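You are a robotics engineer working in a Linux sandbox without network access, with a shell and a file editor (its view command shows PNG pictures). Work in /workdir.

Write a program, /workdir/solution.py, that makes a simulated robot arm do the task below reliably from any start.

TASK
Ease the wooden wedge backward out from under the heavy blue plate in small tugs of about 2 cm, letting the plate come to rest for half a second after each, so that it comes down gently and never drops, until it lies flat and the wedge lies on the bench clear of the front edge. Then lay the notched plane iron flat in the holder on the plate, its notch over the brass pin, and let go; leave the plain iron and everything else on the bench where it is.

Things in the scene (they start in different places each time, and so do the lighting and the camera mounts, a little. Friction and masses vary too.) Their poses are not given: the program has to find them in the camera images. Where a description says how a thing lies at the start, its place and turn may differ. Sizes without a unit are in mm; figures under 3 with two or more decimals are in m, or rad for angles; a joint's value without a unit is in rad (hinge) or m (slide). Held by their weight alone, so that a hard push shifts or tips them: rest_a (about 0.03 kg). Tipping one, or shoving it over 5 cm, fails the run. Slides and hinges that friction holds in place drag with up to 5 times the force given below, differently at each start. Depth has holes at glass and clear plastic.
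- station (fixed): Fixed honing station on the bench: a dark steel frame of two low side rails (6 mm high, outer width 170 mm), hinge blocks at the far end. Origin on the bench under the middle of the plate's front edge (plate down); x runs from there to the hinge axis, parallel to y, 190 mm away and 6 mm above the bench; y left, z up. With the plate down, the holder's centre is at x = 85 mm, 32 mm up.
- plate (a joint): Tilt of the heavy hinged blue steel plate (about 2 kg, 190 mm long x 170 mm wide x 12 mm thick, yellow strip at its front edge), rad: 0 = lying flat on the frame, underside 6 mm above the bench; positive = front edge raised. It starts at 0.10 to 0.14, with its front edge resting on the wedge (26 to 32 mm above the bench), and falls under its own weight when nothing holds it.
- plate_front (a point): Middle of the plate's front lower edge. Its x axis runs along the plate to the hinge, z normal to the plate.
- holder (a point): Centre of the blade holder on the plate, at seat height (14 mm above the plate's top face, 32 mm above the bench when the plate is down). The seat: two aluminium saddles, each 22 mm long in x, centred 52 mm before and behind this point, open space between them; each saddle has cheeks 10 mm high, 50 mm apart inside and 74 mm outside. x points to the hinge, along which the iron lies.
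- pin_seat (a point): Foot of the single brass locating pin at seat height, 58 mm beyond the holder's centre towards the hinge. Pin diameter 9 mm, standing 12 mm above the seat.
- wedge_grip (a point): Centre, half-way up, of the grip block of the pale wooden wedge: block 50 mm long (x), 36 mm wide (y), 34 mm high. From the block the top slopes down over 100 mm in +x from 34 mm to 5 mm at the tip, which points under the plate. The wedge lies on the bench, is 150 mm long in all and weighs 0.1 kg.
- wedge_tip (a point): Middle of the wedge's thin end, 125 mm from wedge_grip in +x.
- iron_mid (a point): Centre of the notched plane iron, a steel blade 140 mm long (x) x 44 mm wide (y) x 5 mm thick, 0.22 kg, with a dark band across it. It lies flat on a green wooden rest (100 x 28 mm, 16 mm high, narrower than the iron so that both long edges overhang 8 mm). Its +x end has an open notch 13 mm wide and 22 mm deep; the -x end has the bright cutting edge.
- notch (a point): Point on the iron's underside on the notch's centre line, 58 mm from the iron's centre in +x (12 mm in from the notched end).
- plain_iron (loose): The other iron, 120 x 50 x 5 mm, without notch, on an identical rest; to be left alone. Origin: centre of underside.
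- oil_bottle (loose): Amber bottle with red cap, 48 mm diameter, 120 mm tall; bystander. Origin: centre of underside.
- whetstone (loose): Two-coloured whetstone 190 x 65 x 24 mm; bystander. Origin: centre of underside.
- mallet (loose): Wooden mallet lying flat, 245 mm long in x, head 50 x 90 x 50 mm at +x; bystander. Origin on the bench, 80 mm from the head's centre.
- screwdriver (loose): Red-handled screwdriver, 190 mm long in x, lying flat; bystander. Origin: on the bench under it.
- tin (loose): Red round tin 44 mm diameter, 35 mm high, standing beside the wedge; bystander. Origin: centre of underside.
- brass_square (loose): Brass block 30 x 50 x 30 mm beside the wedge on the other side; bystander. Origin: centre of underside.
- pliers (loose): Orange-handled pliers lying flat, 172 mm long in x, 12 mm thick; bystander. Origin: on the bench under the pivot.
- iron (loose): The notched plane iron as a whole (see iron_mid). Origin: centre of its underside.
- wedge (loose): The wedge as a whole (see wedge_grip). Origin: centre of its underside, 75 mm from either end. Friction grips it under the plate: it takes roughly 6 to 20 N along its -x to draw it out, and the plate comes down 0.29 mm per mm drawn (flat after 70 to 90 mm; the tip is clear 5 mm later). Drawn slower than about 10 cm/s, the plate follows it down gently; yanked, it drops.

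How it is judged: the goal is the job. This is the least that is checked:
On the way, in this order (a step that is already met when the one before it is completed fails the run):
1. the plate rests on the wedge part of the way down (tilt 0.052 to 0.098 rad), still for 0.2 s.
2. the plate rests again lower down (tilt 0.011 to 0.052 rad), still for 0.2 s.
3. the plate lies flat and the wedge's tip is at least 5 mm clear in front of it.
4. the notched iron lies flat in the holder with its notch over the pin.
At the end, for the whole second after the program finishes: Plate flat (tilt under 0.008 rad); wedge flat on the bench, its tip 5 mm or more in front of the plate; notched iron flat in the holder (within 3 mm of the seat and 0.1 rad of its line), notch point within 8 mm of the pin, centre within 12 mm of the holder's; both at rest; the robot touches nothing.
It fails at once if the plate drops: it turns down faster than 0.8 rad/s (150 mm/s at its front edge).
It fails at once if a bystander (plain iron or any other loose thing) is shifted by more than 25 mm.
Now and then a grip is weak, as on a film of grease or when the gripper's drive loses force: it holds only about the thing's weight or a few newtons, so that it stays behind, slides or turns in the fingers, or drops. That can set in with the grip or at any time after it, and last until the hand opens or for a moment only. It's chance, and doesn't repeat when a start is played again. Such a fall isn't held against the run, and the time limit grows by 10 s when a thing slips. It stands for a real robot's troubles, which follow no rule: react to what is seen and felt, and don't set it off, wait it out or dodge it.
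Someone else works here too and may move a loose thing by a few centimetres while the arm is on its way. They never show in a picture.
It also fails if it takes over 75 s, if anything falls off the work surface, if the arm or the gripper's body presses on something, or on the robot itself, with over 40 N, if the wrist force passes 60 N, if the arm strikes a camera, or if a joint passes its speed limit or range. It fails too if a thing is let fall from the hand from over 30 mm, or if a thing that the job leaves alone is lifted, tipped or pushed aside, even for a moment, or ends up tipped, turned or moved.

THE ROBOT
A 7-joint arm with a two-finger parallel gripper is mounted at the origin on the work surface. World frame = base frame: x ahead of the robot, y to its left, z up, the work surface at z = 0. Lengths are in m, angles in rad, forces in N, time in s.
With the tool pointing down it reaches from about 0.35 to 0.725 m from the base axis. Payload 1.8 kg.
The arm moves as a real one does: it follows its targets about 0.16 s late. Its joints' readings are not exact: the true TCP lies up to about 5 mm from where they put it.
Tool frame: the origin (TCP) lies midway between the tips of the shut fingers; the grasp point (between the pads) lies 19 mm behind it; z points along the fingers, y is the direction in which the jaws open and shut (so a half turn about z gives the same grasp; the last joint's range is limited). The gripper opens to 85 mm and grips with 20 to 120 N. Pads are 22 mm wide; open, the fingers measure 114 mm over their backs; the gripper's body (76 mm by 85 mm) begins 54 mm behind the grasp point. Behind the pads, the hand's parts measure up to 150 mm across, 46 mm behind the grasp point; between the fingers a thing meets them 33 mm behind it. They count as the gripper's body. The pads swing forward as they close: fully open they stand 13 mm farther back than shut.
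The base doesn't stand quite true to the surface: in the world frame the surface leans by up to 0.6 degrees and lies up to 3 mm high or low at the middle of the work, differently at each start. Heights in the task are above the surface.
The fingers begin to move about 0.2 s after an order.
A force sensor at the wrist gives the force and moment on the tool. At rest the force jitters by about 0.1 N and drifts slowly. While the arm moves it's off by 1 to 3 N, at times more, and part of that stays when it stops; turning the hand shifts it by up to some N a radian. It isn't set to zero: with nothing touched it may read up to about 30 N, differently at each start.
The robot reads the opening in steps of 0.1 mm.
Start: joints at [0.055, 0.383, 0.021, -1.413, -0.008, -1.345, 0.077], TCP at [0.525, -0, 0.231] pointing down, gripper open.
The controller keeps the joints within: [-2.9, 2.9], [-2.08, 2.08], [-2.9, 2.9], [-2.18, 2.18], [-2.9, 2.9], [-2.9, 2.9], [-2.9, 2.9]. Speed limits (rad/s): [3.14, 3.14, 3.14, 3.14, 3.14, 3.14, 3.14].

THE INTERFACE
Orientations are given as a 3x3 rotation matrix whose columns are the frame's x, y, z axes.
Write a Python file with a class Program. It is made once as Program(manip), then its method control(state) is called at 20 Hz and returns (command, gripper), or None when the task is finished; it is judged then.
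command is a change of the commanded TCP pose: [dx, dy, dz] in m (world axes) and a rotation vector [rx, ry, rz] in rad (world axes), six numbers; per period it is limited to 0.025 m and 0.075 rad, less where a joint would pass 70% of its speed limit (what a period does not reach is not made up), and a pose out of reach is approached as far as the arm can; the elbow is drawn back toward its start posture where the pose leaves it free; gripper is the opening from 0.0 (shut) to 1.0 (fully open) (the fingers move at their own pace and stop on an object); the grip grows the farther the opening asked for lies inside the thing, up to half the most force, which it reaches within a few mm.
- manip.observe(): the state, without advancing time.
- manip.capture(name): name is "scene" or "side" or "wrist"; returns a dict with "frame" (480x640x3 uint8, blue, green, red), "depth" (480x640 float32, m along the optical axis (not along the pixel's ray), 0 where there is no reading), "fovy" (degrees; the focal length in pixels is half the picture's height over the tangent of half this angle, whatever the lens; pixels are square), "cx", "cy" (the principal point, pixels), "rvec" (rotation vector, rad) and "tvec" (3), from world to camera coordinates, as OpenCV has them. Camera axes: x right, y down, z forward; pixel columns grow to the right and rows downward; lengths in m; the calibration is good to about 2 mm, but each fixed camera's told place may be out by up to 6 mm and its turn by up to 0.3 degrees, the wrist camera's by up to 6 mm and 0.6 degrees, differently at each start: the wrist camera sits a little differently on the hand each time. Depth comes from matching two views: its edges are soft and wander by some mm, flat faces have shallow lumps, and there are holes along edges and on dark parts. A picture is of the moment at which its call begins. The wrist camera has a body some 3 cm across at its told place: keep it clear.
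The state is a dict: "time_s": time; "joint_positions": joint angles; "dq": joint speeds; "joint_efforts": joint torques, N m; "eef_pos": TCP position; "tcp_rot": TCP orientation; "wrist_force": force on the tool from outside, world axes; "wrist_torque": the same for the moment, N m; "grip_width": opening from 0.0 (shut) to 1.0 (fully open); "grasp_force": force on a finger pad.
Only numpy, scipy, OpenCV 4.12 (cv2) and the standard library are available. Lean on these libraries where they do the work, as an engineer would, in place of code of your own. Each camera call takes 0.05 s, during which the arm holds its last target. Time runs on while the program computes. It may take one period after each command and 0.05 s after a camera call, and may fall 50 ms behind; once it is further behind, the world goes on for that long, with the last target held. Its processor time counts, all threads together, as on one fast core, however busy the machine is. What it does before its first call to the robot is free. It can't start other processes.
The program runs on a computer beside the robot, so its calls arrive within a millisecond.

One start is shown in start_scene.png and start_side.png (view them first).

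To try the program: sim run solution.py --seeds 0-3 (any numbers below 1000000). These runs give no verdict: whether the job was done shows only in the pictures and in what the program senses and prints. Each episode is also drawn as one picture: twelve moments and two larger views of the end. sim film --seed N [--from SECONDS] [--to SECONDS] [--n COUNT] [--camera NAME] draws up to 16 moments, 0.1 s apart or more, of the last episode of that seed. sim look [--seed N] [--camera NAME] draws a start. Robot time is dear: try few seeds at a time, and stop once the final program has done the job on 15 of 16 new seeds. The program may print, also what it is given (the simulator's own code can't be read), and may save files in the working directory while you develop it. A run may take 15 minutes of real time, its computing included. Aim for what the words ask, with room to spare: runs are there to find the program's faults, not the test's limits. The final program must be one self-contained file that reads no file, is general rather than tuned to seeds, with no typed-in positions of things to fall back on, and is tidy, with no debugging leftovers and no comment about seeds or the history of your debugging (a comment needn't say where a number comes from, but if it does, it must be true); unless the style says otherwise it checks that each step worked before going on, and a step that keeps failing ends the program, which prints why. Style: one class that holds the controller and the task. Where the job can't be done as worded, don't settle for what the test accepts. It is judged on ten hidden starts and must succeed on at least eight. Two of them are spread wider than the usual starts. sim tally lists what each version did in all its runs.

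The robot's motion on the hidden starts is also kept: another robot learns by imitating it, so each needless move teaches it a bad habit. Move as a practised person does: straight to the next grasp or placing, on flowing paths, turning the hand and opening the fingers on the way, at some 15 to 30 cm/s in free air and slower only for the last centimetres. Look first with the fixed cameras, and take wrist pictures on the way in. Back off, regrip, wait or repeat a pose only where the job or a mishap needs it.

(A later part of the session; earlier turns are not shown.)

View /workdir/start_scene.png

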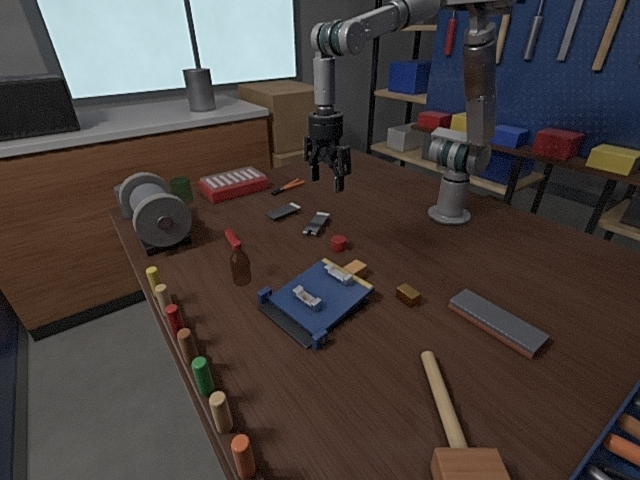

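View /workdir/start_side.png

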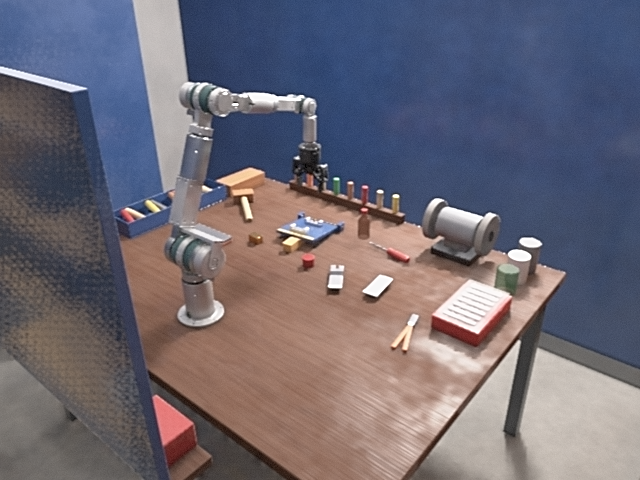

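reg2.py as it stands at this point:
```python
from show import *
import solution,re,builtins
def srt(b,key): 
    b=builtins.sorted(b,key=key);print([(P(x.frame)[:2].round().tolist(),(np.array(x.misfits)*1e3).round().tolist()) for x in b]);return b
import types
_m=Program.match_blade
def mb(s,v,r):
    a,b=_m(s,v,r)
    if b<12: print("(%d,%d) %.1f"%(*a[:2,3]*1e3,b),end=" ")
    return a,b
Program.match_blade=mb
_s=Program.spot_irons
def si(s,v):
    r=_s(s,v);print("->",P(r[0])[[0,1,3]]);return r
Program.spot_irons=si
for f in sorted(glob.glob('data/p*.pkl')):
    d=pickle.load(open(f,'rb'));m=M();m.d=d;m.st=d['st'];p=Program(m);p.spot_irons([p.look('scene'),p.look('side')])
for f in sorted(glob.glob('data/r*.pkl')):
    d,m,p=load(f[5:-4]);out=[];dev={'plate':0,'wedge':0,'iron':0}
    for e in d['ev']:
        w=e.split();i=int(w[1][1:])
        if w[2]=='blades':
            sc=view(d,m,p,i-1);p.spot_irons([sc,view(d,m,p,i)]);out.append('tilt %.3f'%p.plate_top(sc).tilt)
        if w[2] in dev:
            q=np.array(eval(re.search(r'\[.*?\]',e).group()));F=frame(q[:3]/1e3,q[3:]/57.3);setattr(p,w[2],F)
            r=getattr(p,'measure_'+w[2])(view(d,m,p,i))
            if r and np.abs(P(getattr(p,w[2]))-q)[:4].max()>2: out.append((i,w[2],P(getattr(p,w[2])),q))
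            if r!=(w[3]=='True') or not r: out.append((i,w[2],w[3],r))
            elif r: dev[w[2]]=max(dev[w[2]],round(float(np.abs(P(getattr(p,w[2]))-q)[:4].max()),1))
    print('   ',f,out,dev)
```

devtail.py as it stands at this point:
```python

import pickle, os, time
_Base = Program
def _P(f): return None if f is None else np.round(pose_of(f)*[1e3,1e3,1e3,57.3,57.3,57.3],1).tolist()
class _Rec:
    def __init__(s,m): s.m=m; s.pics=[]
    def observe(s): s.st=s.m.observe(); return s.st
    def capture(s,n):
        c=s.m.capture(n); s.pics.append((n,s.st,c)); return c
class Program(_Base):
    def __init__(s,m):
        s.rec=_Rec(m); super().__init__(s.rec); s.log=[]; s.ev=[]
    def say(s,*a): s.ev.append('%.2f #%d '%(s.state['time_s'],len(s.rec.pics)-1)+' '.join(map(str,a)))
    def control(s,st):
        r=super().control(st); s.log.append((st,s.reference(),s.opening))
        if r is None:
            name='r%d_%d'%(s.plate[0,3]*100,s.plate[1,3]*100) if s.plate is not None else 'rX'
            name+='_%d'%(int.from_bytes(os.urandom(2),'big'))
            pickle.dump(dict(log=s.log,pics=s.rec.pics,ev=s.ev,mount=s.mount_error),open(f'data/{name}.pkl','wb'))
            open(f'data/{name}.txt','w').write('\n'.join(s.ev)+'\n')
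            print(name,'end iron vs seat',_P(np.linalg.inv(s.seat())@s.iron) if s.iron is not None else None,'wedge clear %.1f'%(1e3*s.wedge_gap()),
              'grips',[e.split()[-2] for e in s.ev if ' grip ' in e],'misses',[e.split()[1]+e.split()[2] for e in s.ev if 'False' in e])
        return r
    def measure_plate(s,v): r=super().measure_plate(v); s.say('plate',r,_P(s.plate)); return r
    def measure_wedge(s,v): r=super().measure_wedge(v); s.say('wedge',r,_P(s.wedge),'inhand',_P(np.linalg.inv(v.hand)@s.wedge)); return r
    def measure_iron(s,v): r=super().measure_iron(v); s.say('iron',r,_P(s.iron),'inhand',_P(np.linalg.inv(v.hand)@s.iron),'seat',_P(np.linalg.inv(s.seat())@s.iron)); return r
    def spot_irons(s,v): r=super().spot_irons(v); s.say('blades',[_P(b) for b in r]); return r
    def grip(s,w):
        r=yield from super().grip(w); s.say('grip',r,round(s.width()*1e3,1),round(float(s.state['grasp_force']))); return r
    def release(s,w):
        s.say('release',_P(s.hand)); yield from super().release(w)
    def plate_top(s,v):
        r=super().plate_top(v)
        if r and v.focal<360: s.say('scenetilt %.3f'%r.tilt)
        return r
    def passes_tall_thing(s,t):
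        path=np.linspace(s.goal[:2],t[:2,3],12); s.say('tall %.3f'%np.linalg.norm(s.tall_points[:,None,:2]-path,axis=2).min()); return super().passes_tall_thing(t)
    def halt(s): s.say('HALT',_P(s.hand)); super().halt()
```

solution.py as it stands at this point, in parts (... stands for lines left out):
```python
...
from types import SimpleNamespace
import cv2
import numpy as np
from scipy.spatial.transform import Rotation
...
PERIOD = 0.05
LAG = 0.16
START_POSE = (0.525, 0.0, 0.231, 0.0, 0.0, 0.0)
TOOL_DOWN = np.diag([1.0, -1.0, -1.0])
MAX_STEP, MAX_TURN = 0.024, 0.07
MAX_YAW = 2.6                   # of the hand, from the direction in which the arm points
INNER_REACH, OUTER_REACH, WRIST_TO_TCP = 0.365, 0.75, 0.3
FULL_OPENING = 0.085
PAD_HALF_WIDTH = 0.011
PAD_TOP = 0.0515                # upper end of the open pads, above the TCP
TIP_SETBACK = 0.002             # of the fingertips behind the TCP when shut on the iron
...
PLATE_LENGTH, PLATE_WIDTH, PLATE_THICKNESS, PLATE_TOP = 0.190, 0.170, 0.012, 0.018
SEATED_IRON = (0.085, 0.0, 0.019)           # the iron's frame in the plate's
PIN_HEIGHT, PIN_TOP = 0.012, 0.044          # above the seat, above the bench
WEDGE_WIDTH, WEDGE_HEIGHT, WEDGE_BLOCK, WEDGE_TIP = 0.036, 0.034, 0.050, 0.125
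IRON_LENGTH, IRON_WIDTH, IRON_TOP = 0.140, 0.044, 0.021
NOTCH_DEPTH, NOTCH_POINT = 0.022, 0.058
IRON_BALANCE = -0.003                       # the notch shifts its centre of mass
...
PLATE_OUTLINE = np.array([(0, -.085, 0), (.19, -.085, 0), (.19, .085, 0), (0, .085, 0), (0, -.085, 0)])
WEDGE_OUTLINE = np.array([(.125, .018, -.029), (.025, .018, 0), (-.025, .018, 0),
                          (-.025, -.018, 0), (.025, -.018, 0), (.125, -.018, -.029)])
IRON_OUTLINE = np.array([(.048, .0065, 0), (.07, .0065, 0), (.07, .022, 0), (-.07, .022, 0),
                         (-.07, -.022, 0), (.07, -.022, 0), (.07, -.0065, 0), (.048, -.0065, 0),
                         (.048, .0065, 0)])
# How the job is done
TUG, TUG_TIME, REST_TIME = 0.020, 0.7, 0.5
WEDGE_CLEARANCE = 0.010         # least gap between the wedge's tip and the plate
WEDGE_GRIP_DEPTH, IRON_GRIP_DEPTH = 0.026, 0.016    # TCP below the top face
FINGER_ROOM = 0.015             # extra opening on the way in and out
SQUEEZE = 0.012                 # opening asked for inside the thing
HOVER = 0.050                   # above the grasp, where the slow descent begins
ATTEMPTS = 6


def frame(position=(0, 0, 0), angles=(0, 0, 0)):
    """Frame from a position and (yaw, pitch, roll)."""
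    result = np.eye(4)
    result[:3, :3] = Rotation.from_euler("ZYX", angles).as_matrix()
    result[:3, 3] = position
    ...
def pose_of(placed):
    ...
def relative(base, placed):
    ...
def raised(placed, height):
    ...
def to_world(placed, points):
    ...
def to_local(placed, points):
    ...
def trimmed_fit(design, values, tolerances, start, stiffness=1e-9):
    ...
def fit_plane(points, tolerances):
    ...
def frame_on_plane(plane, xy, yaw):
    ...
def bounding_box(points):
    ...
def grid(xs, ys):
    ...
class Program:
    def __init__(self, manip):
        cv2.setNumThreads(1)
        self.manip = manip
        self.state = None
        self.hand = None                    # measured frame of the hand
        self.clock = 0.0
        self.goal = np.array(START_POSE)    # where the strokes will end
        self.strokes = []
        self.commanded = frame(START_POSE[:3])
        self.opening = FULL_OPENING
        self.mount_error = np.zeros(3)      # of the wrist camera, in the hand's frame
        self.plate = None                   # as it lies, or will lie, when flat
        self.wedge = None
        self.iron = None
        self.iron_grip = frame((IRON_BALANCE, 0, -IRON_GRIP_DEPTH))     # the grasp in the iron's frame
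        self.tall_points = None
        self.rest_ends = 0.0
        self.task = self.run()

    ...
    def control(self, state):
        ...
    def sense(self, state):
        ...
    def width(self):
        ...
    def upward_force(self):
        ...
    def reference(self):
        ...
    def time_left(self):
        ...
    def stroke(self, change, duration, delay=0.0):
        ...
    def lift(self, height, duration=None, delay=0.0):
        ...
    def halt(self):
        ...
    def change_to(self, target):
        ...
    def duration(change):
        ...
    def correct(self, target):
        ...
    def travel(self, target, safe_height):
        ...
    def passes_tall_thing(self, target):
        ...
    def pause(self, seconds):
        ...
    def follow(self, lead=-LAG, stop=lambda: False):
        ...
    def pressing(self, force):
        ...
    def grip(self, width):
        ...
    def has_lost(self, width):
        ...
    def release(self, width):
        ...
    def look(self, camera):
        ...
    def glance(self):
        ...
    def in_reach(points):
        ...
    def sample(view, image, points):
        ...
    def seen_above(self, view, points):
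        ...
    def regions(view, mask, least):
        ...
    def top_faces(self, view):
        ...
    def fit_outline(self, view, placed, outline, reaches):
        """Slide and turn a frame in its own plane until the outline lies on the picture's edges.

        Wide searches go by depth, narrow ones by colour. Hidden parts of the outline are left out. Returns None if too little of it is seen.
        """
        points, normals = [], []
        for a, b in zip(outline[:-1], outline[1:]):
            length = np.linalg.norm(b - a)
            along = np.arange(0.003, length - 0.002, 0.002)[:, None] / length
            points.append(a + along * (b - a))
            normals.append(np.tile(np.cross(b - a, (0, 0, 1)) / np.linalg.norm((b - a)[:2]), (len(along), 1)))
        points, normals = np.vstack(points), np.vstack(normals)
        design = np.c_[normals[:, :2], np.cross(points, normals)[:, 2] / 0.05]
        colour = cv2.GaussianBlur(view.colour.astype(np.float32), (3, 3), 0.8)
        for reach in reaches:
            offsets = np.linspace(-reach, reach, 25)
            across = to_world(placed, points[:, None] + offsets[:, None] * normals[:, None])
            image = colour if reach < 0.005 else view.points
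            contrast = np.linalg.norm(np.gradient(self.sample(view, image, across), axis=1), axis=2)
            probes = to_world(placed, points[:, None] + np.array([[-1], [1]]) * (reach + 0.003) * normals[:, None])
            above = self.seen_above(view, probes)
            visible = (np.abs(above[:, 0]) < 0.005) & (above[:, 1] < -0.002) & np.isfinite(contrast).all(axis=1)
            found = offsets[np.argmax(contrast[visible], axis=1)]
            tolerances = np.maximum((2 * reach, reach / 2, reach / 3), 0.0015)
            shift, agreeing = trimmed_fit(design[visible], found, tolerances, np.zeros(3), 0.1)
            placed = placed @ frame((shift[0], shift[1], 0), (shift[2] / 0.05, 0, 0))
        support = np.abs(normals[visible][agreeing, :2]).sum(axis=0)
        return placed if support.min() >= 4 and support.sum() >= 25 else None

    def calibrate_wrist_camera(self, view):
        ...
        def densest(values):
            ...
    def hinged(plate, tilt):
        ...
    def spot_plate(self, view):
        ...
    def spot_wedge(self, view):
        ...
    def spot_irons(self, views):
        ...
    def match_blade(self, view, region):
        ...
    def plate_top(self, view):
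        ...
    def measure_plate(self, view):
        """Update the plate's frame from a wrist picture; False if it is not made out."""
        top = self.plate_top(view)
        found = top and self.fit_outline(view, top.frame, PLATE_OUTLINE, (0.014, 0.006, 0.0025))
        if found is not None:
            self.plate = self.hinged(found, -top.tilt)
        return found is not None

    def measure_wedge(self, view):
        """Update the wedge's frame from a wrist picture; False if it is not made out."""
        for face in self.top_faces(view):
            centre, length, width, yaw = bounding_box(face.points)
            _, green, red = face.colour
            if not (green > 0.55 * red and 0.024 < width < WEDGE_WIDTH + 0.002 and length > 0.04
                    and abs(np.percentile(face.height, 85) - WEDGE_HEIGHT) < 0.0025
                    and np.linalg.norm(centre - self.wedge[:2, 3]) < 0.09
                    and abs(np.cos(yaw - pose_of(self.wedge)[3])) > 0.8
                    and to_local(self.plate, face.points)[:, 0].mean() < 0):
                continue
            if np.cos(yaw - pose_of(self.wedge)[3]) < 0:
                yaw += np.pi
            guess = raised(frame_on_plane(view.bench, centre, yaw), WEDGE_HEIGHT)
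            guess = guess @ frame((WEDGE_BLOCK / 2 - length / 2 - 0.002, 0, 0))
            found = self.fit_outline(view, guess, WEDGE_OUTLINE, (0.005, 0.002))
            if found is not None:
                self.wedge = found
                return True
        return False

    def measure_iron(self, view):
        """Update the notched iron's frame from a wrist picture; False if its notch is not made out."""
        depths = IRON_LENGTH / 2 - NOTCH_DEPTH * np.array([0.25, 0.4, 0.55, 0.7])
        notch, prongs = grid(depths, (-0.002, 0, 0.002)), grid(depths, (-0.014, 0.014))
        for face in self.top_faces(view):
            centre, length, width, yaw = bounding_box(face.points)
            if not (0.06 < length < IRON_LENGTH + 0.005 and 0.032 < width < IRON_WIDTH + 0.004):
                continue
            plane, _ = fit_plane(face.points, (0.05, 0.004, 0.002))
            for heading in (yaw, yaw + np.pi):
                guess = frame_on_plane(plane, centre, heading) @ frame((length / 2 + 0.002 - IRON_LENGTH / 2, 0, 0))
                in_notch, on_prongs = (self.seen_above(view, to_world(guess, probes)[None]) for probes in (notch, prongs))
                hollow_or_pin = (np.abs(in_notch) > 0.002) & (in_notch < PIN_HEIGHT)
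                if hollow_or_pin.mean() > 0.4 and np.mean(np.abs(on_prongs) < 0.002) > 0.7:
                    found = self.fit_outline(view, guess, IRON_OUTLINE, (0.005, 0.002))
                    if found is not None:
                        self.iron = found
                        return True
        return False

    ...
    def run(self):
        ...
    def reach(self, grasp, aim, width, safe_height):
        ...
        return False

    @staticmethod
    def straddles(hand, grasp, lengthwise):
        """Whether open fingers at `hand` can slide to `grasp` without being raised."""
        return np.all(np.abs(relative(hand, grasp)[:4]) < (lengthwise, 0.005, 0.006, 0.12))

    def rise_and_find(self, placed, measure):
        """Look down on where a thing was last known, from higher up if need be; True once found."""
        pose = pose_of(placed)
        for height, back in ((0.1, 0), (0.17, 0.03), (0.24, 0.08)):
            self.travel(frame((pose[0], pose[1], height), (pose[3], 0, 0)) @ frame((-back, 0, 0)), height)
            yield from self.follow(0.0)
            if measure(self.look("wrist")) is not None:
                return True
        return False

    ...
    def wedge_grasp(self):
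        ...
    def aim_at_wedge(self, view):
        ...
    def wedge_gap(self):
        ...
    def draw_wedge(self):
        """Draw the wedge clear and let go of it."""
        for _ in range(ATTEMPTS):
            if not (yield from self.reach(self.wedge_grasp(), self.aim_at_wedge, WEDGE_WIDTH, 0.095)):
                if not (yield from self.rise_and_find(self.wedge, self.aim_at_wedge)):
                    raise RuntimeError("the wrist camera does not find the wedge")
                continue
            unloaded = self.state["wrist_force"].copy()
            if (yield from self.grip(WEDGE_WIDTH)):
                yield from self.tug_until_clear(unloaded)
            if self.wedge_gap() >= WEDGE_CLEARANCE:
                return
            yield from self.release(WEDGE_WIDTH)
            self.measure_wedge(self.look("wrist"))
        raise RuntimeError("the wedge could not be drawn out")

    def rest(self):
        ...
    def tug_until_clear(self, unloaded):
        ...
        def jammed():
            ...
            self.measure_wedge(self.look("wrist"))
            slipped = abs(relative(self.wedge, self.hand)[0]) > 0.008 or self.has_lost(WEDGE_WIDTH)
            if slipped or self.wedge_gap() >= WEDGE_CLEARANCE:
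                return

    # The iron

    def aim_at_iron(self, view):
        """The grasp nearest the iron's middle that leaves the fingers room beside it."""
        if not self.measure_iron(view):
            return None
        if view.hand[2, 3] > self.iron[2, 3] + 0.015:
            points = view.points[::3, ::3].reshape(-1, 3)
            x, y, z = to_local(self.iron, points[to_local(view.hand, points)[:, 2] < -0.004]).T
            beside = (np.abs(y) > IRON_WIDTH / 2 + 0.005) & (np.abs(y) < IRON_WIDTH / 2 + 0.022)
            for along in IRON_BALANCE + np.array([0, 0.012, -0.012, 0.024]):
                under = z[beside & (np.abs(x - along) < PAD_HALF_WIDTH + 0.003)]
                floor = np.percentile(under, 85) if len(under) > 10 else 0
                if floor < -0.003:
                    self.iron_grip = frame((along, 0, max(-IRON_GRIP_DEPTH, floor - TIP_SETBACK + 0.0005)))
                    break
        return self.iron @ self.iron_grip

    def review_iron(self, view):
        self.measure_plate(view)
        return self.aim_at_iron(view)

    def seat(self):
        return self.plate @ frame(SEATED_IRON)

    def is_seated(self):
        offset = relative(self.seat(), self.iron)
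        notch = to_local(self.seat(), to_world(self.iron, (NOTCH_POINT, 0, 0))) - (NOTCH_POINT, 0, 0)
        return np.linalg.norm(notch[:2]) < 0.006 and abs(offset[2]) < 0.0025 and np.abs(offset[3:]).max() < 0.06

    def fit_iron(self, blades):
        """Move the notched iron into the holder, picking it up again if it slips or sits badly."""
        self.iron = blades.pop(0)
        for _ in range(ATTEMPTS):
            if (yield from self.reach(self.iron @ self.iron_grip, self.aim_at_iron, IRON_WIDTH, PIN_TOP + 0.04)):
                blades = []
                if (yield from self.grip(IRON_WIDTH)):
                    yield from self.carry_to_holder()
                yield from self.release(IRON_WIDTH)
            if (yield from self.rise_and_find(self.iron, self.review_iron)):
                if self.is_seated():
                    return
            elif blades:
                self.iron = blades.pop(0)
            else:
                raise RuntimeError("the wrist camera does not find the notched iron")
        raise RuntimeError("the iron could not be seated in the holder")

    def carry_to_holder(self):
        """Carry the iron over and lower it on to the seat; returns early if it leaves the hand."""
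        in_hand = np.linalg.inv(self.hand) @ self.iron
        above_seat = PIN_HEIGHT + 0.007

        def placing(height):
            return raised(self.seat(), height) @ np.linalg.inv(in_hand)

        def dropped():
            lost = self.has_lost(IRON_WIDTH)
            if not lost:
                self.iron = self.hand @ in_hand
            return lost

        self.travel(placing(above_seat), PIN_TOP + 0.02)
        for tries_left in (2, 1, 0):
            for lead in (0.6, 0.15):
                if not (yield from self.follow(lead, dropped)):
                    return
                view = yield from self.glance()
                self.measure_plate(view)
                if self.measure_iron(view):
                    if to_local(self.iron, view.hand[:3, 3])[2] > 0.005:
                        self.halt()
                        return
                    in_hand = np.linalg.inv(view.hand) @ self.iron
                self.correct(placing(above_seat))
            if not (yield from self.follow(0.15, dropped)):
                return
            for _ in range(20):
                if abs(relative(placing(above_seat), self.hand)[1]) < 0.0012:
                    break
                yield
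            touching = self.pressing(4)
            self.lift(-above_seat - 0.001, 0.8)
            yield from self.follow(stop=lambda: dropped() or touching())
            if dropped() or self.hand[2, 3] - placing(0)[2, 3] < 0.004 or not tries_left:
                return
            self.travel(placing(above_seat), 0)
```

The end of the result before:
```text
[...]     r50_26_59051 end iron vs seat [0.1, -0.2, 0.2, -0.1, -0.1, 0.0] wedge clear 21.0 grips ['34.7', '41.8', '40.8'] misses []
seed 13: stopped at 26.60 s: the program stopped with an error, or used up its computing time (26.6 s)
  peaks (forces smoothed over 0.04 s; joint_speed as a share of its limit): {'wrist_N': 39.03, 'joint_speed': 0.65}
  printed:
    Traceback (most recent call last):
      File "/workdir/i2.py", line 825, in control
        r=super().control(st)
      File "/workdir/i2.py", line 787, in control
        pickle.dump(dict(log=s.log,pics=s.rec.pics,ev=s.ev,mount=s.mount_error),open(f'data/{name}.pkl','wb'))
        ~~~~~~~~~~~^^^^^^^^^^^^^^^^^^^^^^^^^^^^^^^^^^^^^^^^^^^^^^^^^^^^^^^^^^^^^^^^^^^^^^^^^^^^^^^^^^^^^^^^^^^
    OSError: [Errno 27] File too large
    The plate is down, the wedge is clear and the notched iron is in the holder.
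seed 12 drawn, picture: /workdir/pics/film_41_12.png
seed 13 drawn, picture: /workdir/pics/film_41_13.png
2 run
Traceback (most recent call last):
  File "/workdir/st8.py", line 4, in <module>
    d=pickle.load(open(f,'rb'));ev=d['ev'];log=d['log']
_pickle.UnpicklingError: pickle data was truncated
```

```bash
cd /workdir; for f in data/r*.pkl; do [ -f ${f%.pkl}.txt ] || { ls -la $f; rm $f; }; done; sim film --seed 10 --from 15.5 --to 26 --n 16 --camera wrist; sim film --seed 13 --from 15 --to 25 --n 16 --camera wrist; ls -t pics | head -3
```

```text
-rw-r--r-- 1 agent agent 67108864 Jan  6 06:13 data/r47_1_12863.pkl
-rw-r--r-- 1 agent agent 67108864 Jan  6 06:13 data/r51_19_53634.pkl
-rw-r--r-- 1 agent agent 67108864 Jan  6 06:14 data/r55_13_26222.pkl
picture: /workdir/pics/part_0_10.png
picture: /workdir/pics/part_1_13.png
part_1_13.png
part_0_10.png
film_41_13.png
```

View /workdir/pics/part_0_10.png

View /workdir/pics/part_1_13.png

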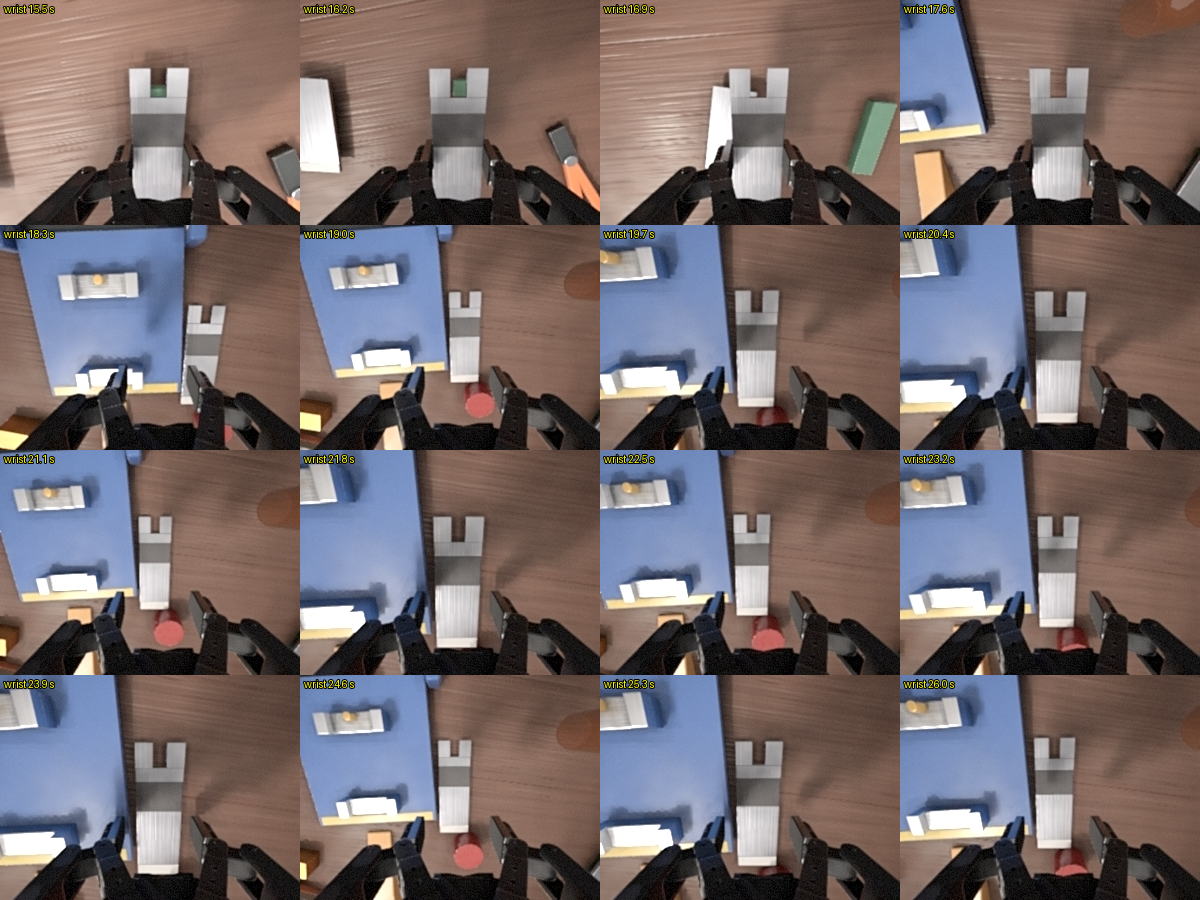

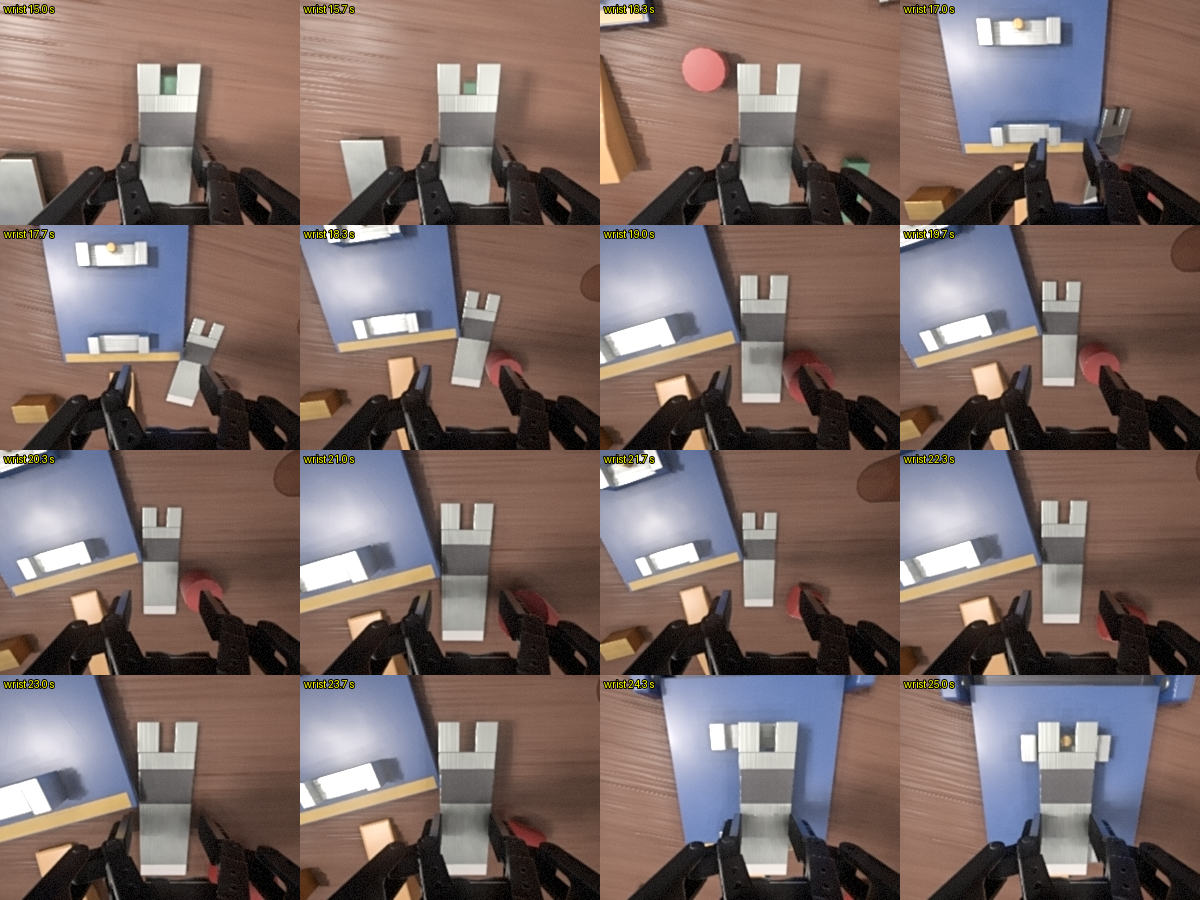

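```bash
cd /workdir; python3 - <<'E'
s=open('solution.py').read()
def rep(a,b):
    global s
    assert s.count(a)==1,a
    s=s.replace(a,b)
rep("reach / 3), 0.0015)","reach / 3), 0.0012)")
s=s.replace("(0.005, 0.002))","(0.005, 0.003, 0.002))")
rep("(0.014, 0.006, 0.0025)","(0.014, 0.006, 0.003, 0.002)")
a=s.index("    def aim_at_iron");b=s.index("    def seat(self)")
s=s[:a]+'''    def note_surroundings(self, view):
        """Remember the surfaces round the iron, leaving out the iron itself and the hand."""
        if view.hand[2, 3] < 0.048:
            return
        hand = cv2.dilate((~(view.points[..., 2] < view.hand[2, 3])).astype(np.uint8), np.ones((11, 11)))
        points = view.points[::3, ::3][hand[::3, ::3] == 0]
        x, y, _ = np.abs(to_local(self.iron, points)).T
        outside = (x > IRON_LENGTH / 2 + 0.004) | (y > IRON_WIDTH / 2 + 0.004)
        self.surroundings = np.vstack([self.surroundings, points[outside & (np.hypot(x, y) < 0.22)]])

    def iron_grasp(self):
        """The grasp nearest the iron's balance point that leaves the fingers room; None if none does."""
        x, y, z = to_local(self.iron, self.surroundings).T
        beside = (np.abs(y) > IRON_WIDTH / 2 + 0.005) & (np.abs(y) < IRON_WIDTH / 2 + 0.022)
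        for along in (IRON_BALANCE, 0.01, -0.014, 0.024, -0.024):
            under = np.sort(z[beside & (np.abs(x - along) < PAD_HALF_WIDTH + 0.003)])
            if len(under) >= 20:
                floor = max(np.median(under), under[-6] - 0.001)
                if floor < -0.003:
                    return self.iron @ frame((along, 0, max(-IRON_GRIP_DEPTH, floor - TIP_SETBACK + 0.0005)))
        return None

    def locate_iron(self, view):
        found = self.measure_iron(view)
        if found:
            self.note_surroundings(view)
        return found

    def aim_at_iron(self, view):
        return self.iron_grasp() if self.locate_iron(view) else None

    def way_clear(self, level):
        """The shortest free slide, in the iron's level frame, after which the fingers have room."""
        corners = to_world(self.iron, IRON_OUTLINE)
        obstacles = to_local(level, self.surroundings[self.surroundings[:, 2] > corners[:, 2].min() - 0.001])[:, :2]

        def free(shift, half_sizes):
            return np.sum(np.all(np.abs(obstacles - shift) < half_sizes, axis=1)) < 4

        directions = [np.array([np.cos(angle), np.sin(angle)]) for angle in np.arange(24) * np.pi / 12]
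        for distance in np.arange(0.01, 0.14, 0.01):
            directions = [d for d in directions if free(d * distance, (IRON_LENGTH / 2 + 0.002, IRON_WIDTH / 2 + 0.002))]
            for direction in directions:
                if free(direction * distance, (0.03, IRON_WIDTH / 2 + 0.035)):
                    return np.r_[direction * distance, 0]
        raise RuntimeError("the fingers have no room beside the iron and it cannot be slid clear")

    def slide_iron_clear(self):
        """Press on a fallen, hemmed-in iron with the shut fingertips and slide it into the open."""
        pose = pose_of(self.iron)
        level = frame(pose[:3], (pose[3], 0, 0))
        shift = level[:3, :3] @ self.way_clear(level)
        self.opening = 0.0
        self.travel(raised(level, 0.012), PIN_TOP + 0.02)
        yield from self.follow(0.0)
        unloaded = self.upward_force()
        self.lift(-0.016, 1.0)
        yield from self.follow(stop=self.pressing(5))
        duration = 0.5 + np.linalg.norm(shift) / 0.06
        self.stroke(np.r_[shift, 0, 0, 0], duration, 0.2)
        for _ in range(round((duration + 0.2 + LAG) / PERIOD)):
            self.goal[2] += np.clip((self.upward_force() - unloaded - SLIDE_FORCE) / 80000, -0.0003, 0.0005)
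            yield
        self.iron = frame(shift) @ self.iron

'''+s[b:]
a=s.index("    def fit_iron");b=s.index("    def carry_to_holder")
s=s[:a]+'''    def fit_iron(self, blades):
        """Move the notched iron into the holder, picking it up again if it slips or sits badly."""
        def review(view):
            self.measure_plate(view)
            return self.locate_iron(view)

        grasp = on_rest = None
        for _ in range(ATTEMPTS):
            if grasp is None and on_rest is None:
                self.iron = blades.pop(0)
                grasp = self.iron @ frame((0, 0, -IRON_GRIP_DEPTH))
            if grasp is None:
                if on_rest:
                    raise RuntimeError("the fingers have no room beside the iron")
                yield from self.slide_iron_clear()
            elif (yield from self.reach(grasp, self.aim_at_iron, IRON_WIDTH, PIN_TOP + 0.04)):
                if (yield from self.grip(IRON_WIDTH)):
                    yield from self.carry_to_holder()
                yield from self.release(IRON_WIDTH)
'''+s[b:]
a=s.index("        grasp = on_rest = None");b=s.index("    def carry_to_holder")
s=s[:a]+'''        self.iron = blades.pop(0)
        grasp, handled = self.iron @ frame((0, 0, -IRON_GRIP_DEPTH)), False
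        for _ in range(ATTEMPTS):
            if grasp is None:
                yield from self.slide_iron_clear()
            elif (yield from self.reach(grasp, self.aim_at_iron, IRON_WIDTH, PIN_TOP + 0.04)):
                handled = True
                if (yield from self.grip(IRON_WIDTH)):
                    yield from self.carry_to_holder()
                yield from self.release(IRON_WIDTH)
                self.surroundings = np.empty((0, 3))
            if (yield from self.rise_and_find(self.iron, review)):
                if self.is_seated():
                    return
                grasp = self.iron_grasp()
                if grasp is None:
                    if not handled:
                        raise RuntimeError("the fingers have no room beside the iron on its rest")
                    yield from self.rise_and_find(self.iron, review, LOOKOUTS[1:])
                    grasp = self.iron_grasp()
            elif blades and not handled:
                self.iron = blades.pop(0)
                grasp = self.iron @ frame((0, 0, -IRON_GRIP_DEPTH))
            else:
                raise RuntimeError("the wrist camera does not find the notched iron")
        raise RuntimeError("the iron could not be seated in the holder")

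'''+s[b:]
rep("def rise_and_find(self, placed, measure):","def rise_and_find(self, placed, measure, lookouts=LOOKOUTS):")
rep("in ((0.1, 0), (0.17, 0.03), (0.24, 0.08)):","in lookouts:")
rep("""if measure(self.look("wrist")) is not None:""","""if measure(self.look("wrist")):""")
rep("self.rise_and_find(self.wedge, self.aim_at_wedge)","self.rise_and_find(self.wedge, self.measure_wedge)")
rep("ATTEMPTS = 6\n","LOOKOUTS = ((0.10, 0.0), (0.17, 0.04), (0.24, 0.08))    # TCP height and setback for looking at a thing\nSLIDE_FORCE = 12.0\nATTEMPTS = 6\n")
rep("""        self.iron_grip = frame((IRON_BALANCE, 0, -IRON_GRIP_DEPTH))     # the grasp in the iron's frame
""","""        self.surroundings = np.empty((0, 3))
""")
open('solution.py','w').write(s)
d=open('devtail.py').read()
d=d.replace("pics=s.rec.pics,","pics=[p if i>=len(s.rec.pics)-26 else None for i,p in enumerate(s.rec.pics)],")
d=d.replace("    def halt(s)","""    def iron_grasp(s):
        r=super().iron_grasp(); s.say('grasp',None if r is None else _P(np.linalg.inv(s.iron)@r)[:3]); return r
    def way_clear(s,l):
        r=super().way_clear(l); s.say('slide',r); return r
    def halt(s)""")
open('devtail.py','w').write(d)
E
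python3 reg2.py 2>&1| grep data/ | cut -c1-260
mk(){ (cat solution.py devtail.py; echo "MODE=$2; WEDGE=$3; SWAP=$4; SHIFT=$5"; cat inject.py inject2.py) > $1.py; }
mk i1 0.58 0 0 0; mk i2 0.42 0 0 1;
sim run i1.py --seeds 10; sim run i2.py --seeds 13; for f in $(ls -t data/r*.txt | head -2); do echo $f; grep -A100 blades $f | grep -v -e tall -e plate | cut -c1-130; done
```

```text
    data/r45_13_17004.pkl ['tilt -0.000', (18, 'iron', array([512.8, 148.1,  81.7,  32.1,   0.5,  -0.1]), array([510.7, 139.5,  81.7,  32.2,   0.3,  -0.1])), (18, 'iron', 'False', True)] {'plate': 1.0, 'wedge': 0.1, 'iron': 0.2}
    data/r46_2_33172.pkl ['tilt 0.013', (29, 'plate', 'False', False), (29, 'iron', array([527.9,  67.1,  40.9,  31.9,   1.1,   0.3]), array([525.3,  65.6,  41. ,  31.8,   1.1,   0.3]))] {'plate': 0.8, 'wedge': 0.3, 'iron': 2.6}
    data/r47_21_26641.pkl ['tilt 0.003'] {'plate': 1.4, 'wedge': 0.3, 'iron': 0.2}
    data/r47_21_46569.pkl ['tilt -0.000', (18, 'plate', 'True', False)] {'plate': 1.4, 'wedge': 0.3, 'iron': 0.1}
    data/r47_3_25875.pkl ['tilt -0.009', (21, 'plate', 'False', False)] {'plate': 0.8, 'wedge': 0.2, 'iron': 0.2}
    data/r47_3_50788.pkl ['tilt -0.010'] {'plate': 0.8, 'wedge': 0.1, 'iron': 0.3}
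    data/r49_12_54546.pkl ['tilt 0.000'] {'plate': 1.5, 'wedge': 0.2, 'iron': 0.3}
    data/r50_13_33176.pkl ['tilt 0.002', (14, 'iron', 'False', False)] {'plate': 1.0, 'wedge': 0.1, 'iron': 0.3}
    data/r50_26_59051.pkl ['tilt -0.004'] {'plate': 0.2, 'wedge': 0.1, 'iron': 0.1}
    data/r53_5_13438.pkl ['tilt -0.001'] {'plate': 1.2, 'wedge': 0.1, 'iron': 0.1}
    data/r54_12_40428.pkl ['tilt -0.003', (18, 'iron', array([602.9, 119.6,  80.9,  18.7,   0.8,   0.7]), array([599.1, 111.7,  81. ,  18.7,   0.7,   0.6])), (18, 'iron', 'False', True)] {'plate': 1.0, 'wedge': 0.3, 'iron': 0.2}
    data/r54_3_62434.pkl ['tilt -0.003', (14, 'iron', 'False', False), (19, 'plate', 'False', True)] {'plate': 0.9, 'wedge': 0.2, 'iron': 0.3}
    data/r55_13_34316.pkl ['tilt -0.001'] {'plate': 1.3, 'wedge': 0.2, 'iron': 0.2}
seed 10: ran (28.8 s)
  peaks (forces smoothed over 0.04 s; joint_speed as a share of its limit): {'wrist_N': 17.47, 'joint_speed': 0.25}
  printed:
    The plate is down, the wedge is clear and the notched iron is in the holder.
    r51_19_40861 end iron vs seat [-0.5, -0.1, 0.1, -0.2, -0.1, -0.0] wedge clear 22.6 grips ['34.7', '41.9', '41.0'] misses []
seed 10 drawn, picture: /workdir/pics/film_42_10.png
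1 run
seed 13: ran (31.65 s)
  peaks (forces smoothed over 0.04 s; joint_speed as a share of its limit): {'wrist_N': 18.38, 'joint_speed': 0.3}
  printed:
    The plate is down, the wedge is clear and the notched iron is in the holder.
    r55_13_9062 end iron vs seat [-0.6, -1.2, 0.1, 0.1, -0.1, -0.0] wedge clear 22.7 grips ['34.7', '41.9', '41.2'] misses ['#17plate', '#33plate']
seed 13 drawn, picture: /workdir/pics/film_43_13.png
1 run
data/r55_13_9062.txt
10.65 #14 blades [[394.5, -220.2, 22.8, 9.0, 0.2, 0.1], [312.6, -96.2, 23.2, 12.0, 0.2, 0.1]]
10.65 #14 release [406.7, 100.7, 8.1, 14.0, 0.3, -0.1]
12.35 #15 iron True [390.0, -224.8, 20.3, 7.3, 0.2, -0.1] inhand [-37.8, -137.6, -65.4, -4.6, -0.1, -0.1] seat [-331.9, -305.5, -1
12.35 #15 grasp None
12.75 #16 iron True [390.7, -224.5, 19.6, 7.1, 0.2, -0.2] inhand [-8.6, -31.5, -66.0, -2.8, 0.1, -0.0] seat [-331.2, -305.4, -15.5
12.75 #16 grasp None
13.45 #17 iron True [390.9, -224.6, 19.7, 7.2, 0.2, 0.0] inhand [11.7, -28.2, -80.6, -7.5, 0.1, -0.1] seat [-331.1, -305.5, -15.5,
13.45 #17 grasp [-3.0, 0.0, -16.0]
13.55 #18 iron True [390.9, -224.6, 19.7, 7.2, 0.2, 0.0] inhand [12.8, -32.6, -80.7, -8.4, 0.2, -0.1] seat [-331.1, -305.5, -15.4,
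13.55 #18 grasp [-3.0, 0.0, -16.0]
13.75 #19 iron True [390.9, -224.6, 19.7, 7.2, 0.2, -0.0] inhand [13.1, -29.7, -77.0, -7.9, 0.3, 0.1] seat [-331.1, -305.5, -15.5,
13.75 #19 grasp [-3.0, -0.0, -16.0]
14.15 #20 iron True [390.7, -224.3, 19.5, 7.1, 0.2, 0.0] inhand [5.2, -0.4, -33.5, -0.3, 0.1, 0.1] seat [-331.2, -305.2, -15.6, -7
14.15 #20 grasp [-3.0, 0.0, -16.0]
14.60 #21 iron True [390.4, -224.1, 19.5, 7.1, 0.2, -0.0] inhand [1.7, -0.6, 4.5, -0.2, -0.1, -0.0] seat [-331.4, -304.9, -15.6, -
14.60 #21 grasp [-3.0, -0.0, -16.0]
15.15 #21 grip True 41.9 60
17.10 #21 HALT [580.7, 74.9, 66.7, 12.7, -0.3, -0.1]
17.10 #21 release [580.7, 74.9, 66.7, 12.7, -0.3, -0.1]
18.10 #22 iron True [567.5, 27.4, 2.7, -4.7, 0.2, -0.2] inhand [-21.6, -39.4, -98.5, -17.2, 0.0, -0.2] seat [-97.1, -106.8, -31.8,
18.10 #22 grasp [-24.0, -0.0, -6.5]
18.30 #23 iron True [567.6, 27.4, 2.7, -4.8, 0.2, -0.3] inhand [-15.9, -34.8, -97.6, -16.8, 0.2, -0.5] seat [-97.1, -106.9, -31.8,
18.30 #23 grasp None
18.70 #24 iron True [567.4, 27.0, 2.7, -4.7, 0.2, -0.3] inhand [12.6, -14.4, -86.5, -5.8, 0.2, -0.1] seat [-97.3, -107.2, -31.8, -
18.70 #24 grasp None
19.35 #25 iron True [567.3, 26.9, 2.6, -4.7, 0.2, -0.2] inhand [7.1, -0.8, -94.1, -0.1, 0.2, 0.0] seat [-98.0, -106.9, -31.7, -19.
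19.35 #25 grasp None
20.10 #26 iron True [568.0, 26.2, 2.7, -4.8, 0.2, -0.1] inhand [31.9, -1.5, -165.7, -0.2, 0.2, -0.1] seat [-97.1, -106.8, -31.8, -
20.10 #26 grasp None
20.10 #26 slide [-9.00000000e-02  1.10218212e-17  0.00000000e+00]
22.05 #26 HALT [568.1, 26.1, 2.1, -4.8, -0.0, -0.0]
25.15 #27 iron True [481.6, 30.5, 3.5, -4.3, 0.2, -0.3] inhand [7.1, -3.2, -85.9, 0.4, -0.3, -0.3] seat [-179.3, -81.0, -31.3, -19
25.15 #27 grasp [-3.0, 0.0, -6.9]
25.25 #28 iron True [481.6, 30.4, 3.5, -4.4, 0.1, -0.3] inhand [6.4, -3.1, -91.9, 0.4, -0.2, -0.3] seat [-179.3, -81.1, -31.3, -19
25.25 #28 grasp [-3.0, 0.0, -6.8]
25.45 #29 iron True [481.6, 30.5, 3.5, -4.3, 0.2, -0.3] inhand [1.2, -3.3, -92.4, 0.4, 0.5, -0.3] seat [-179.4, -81.0, -31.3, -19.
25.45 #29 grasp [-3.0, 0.0, -6.7]
25.85 #30 iron True [481.5, 30.8, 3.5, -4.3, 0.2, -0.3] inhand [1.3, -0.1, -44.3, -0.0, 0.3, 0.0] seat [-179.4, -80.7, -31.3, -19.
25.85 #30 grasp [-3.0, 0.0, -6.8]
26.30 #31 iron True [481.1, 31.1, 3.5, -4.4, 0.3, -0.3] inhand [2.5, 0.8, -4.3, -0.1, 0.0, 0.1] seat [-179.7, -80.3, -31.3, -19.2,
26.30 #31 grasp [-3.0, 0.0, -6.8]
26.85 #31 grip True 41.2 60
27.75 #32 iron True [539.8, 76.0, 68.7, 2.8, 0.6, -0.2] inhand [2.7, -0.1, 5.7, -0.1, -0.1, -0.0] seat [-112.3, -52.6, 34.1, -11.7
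28.20 #33 iron True [627.5, 148.1, 57.3, 13.3, 0.4, 0.1] inhand [5.8, -0.2, 5.6, -0.1, -0.1, 0.0] seat [-9.3, -4.7, 23.4, -1.2, 0.
29.40 #33 release [629.6, 153.6, 28.4, 14.6, 0.4, -0.2]
30.30 #34 iron True [633.0, 153.7, 34.0, 14.6, 0.2, -0.1] inhand [0.1, -0.0, -53.5, 0.0, -0.1, 0.1] seat [-0.6, -1.2, 0.1, 0.1, -0
data/r51_19_40861.txt
9.50 #13 blades [[459.1, -353.9, 20.4, -6.8, 0.3, 0.3], [486.0, -174.2, 21.2, -11.9, 0.3, 0.2], [357.9, 440.7, 29.2, 86.8, -0.4, 0
9.50 #13 release [370.4, 174.3, 10.6, 10.7, 0.6, 0.5]
12.20 #14 iron True [456.5, -357.8, 19.1, -9.3, 0.7, 0.5] inhand [21.7, -86.0, -66.4, -4.8, 0.5, 0.4] seat [-248.5, -529.8, -14.0,
12.20 #14 grasp [-3.0, -0.0, -16.0]
12.60 #15 iron True [456.9, -357.8, 19.4, -9.4, 0.7, 0.5] inhand [8.3, -15.9, -65.9, -2.1, 0.4, 0.3] seat [-248.1, -529.9, -13.7, 
12.60 #15 grasp [-3.0, -0.0, -16.0]
13.00 #16 iron True [457.3, -358.0, 19.5, -9.4, 0.7, 0.5] inhand [2.1, -0.2, -34.8, -0.1, 0.2, 0.1] seat [-247.8, -530.2, -13.7, -
13.00 #16 grasp [-3.0, 0.0, -16.0]
13.45 #17 iron True [457.0, -358.1, 19.4, -9.3, 0.6, 0.5] inhand [3.0, -0.6, 4.9, 0.0, -0.1, -0.0] seat [-248.0, -530.2, -13.7, -2
13.45 #17 grasp [-3.0, -0.0, -16.0]
14.00 #17 grip True 41.9 62
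16.50 #17 HALT [574.8, 122.9, 66.9, 7.5, 0.5, 0.4]
16.50 #17 release [574.8, 122.9, 66.9, 7.5, 0.5, 0.4]
17.50 #18 iron True [578.0, 90.2, 4.3, 6.6, 0.6, 0.5] inhand [-1.6, -24.0, -96.5, -0.4, 0.3, 0.6] seat [-45.8, -113.6, -31.8, -4.2
17.50 #18 grasp None
18.25 #19 iron True [578.2, 90.1, 4.3, 6.6, 0.6, 0.3] inhand [30.4, -7.1, -165.3, -0.5, 0.7, 0.3] seat [-45.7, -113.6, -31.7, -4.1
18.25 #19 grasp None
18.25 #19 slide [ 0.01035276 -0.03863703  0.        ]
20.20 #19 HALT [578.3, 89.6, 3.6, 6.5, -0.0, -0.0]
22.50 #20 iron True [592.5, 56.2, 4.1, 6.1, 0.6, 0.3] inhand [1.8, 5.8, -85.7, -0.2, 0.3, 0.5] seat [-37.8, -150.1, -31.7, -4.5, -
22.50 #20 grasp [-3.0, -0.0, -6.7]
22.60 #21 iron True [592.6, 56.3, 4.1, 6.1, 0.6, 0.5] inhand [1.6, 3.8, -91.4, -0.3, 0.3, 0.5] seat [-37.7, -150.1, -31.7, -4.5, -
22.60 #21 grasp [-3.0, 0.0, -6.6]
22.80 #22 iron True [592.5, 56.3, 4.1, 6.2, 0.6, 0.4] inhand [-1.0, 3.4, -92.3, -0.3, 0.8, 0.3] seat [-37.8, -150.1, -31.7, -4.5, 
22.80 #22 grasp [-3.0, -0.0, -6.6]
23.20 #23 iron True [592.3, 56.0, 4.1, 6.2, 0.6, 0.5] inhand [2.6, -0.0, -43.1, 0.1, 0.1, 0.1] seat [-38.0, -150.2, -31.7, -4.4, -
23.20 #23 grasp [-3.0, -0.0, -6.6]
23.65 #24 iron True [592.4, 56.0, 4.1, 6.3, 0.6, 0.4] inhand [3.2, -1.1, -4.3, 0.1, -0.0, -0.0] seat [-37.9, -150.4, -31.7, -4.3, 
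23.65 #24 grasp [-3.0, -0.0, -6.6]
24.20 #24 grip True 41.0 60
24.90 #25 iron True [594.0, 78.7, 65.5, 6.2, 0.9, -0.1] inhand [2.8, 0.2, 5.3, -0.2, -0.1, 0.1] seat [-32.8, -127.6, 29.6, -4.4, 0
25.35 #26 iron True [599.9, 203.0, 61.2, 10.7, 0.5, 1.1] inhand [3.1, 0.3, 5.3, -0.2, -0.1, 0.1] seat [-2.4, -6.2, 25.0, 0.0, -0.1
26.55 #26 release [597.8, 208.8, 31.1, 10.9, 0.7, 0.4]
27.45 #27 iron True [600.6, 209.7, 36.4, 10.6, 0.6, 0.4] inhand [1.1, 0.8, -52.8, -0.1, 0.3, 0.4] seat [-0.5, -0.1, 0.1, -0.2, -0.
```

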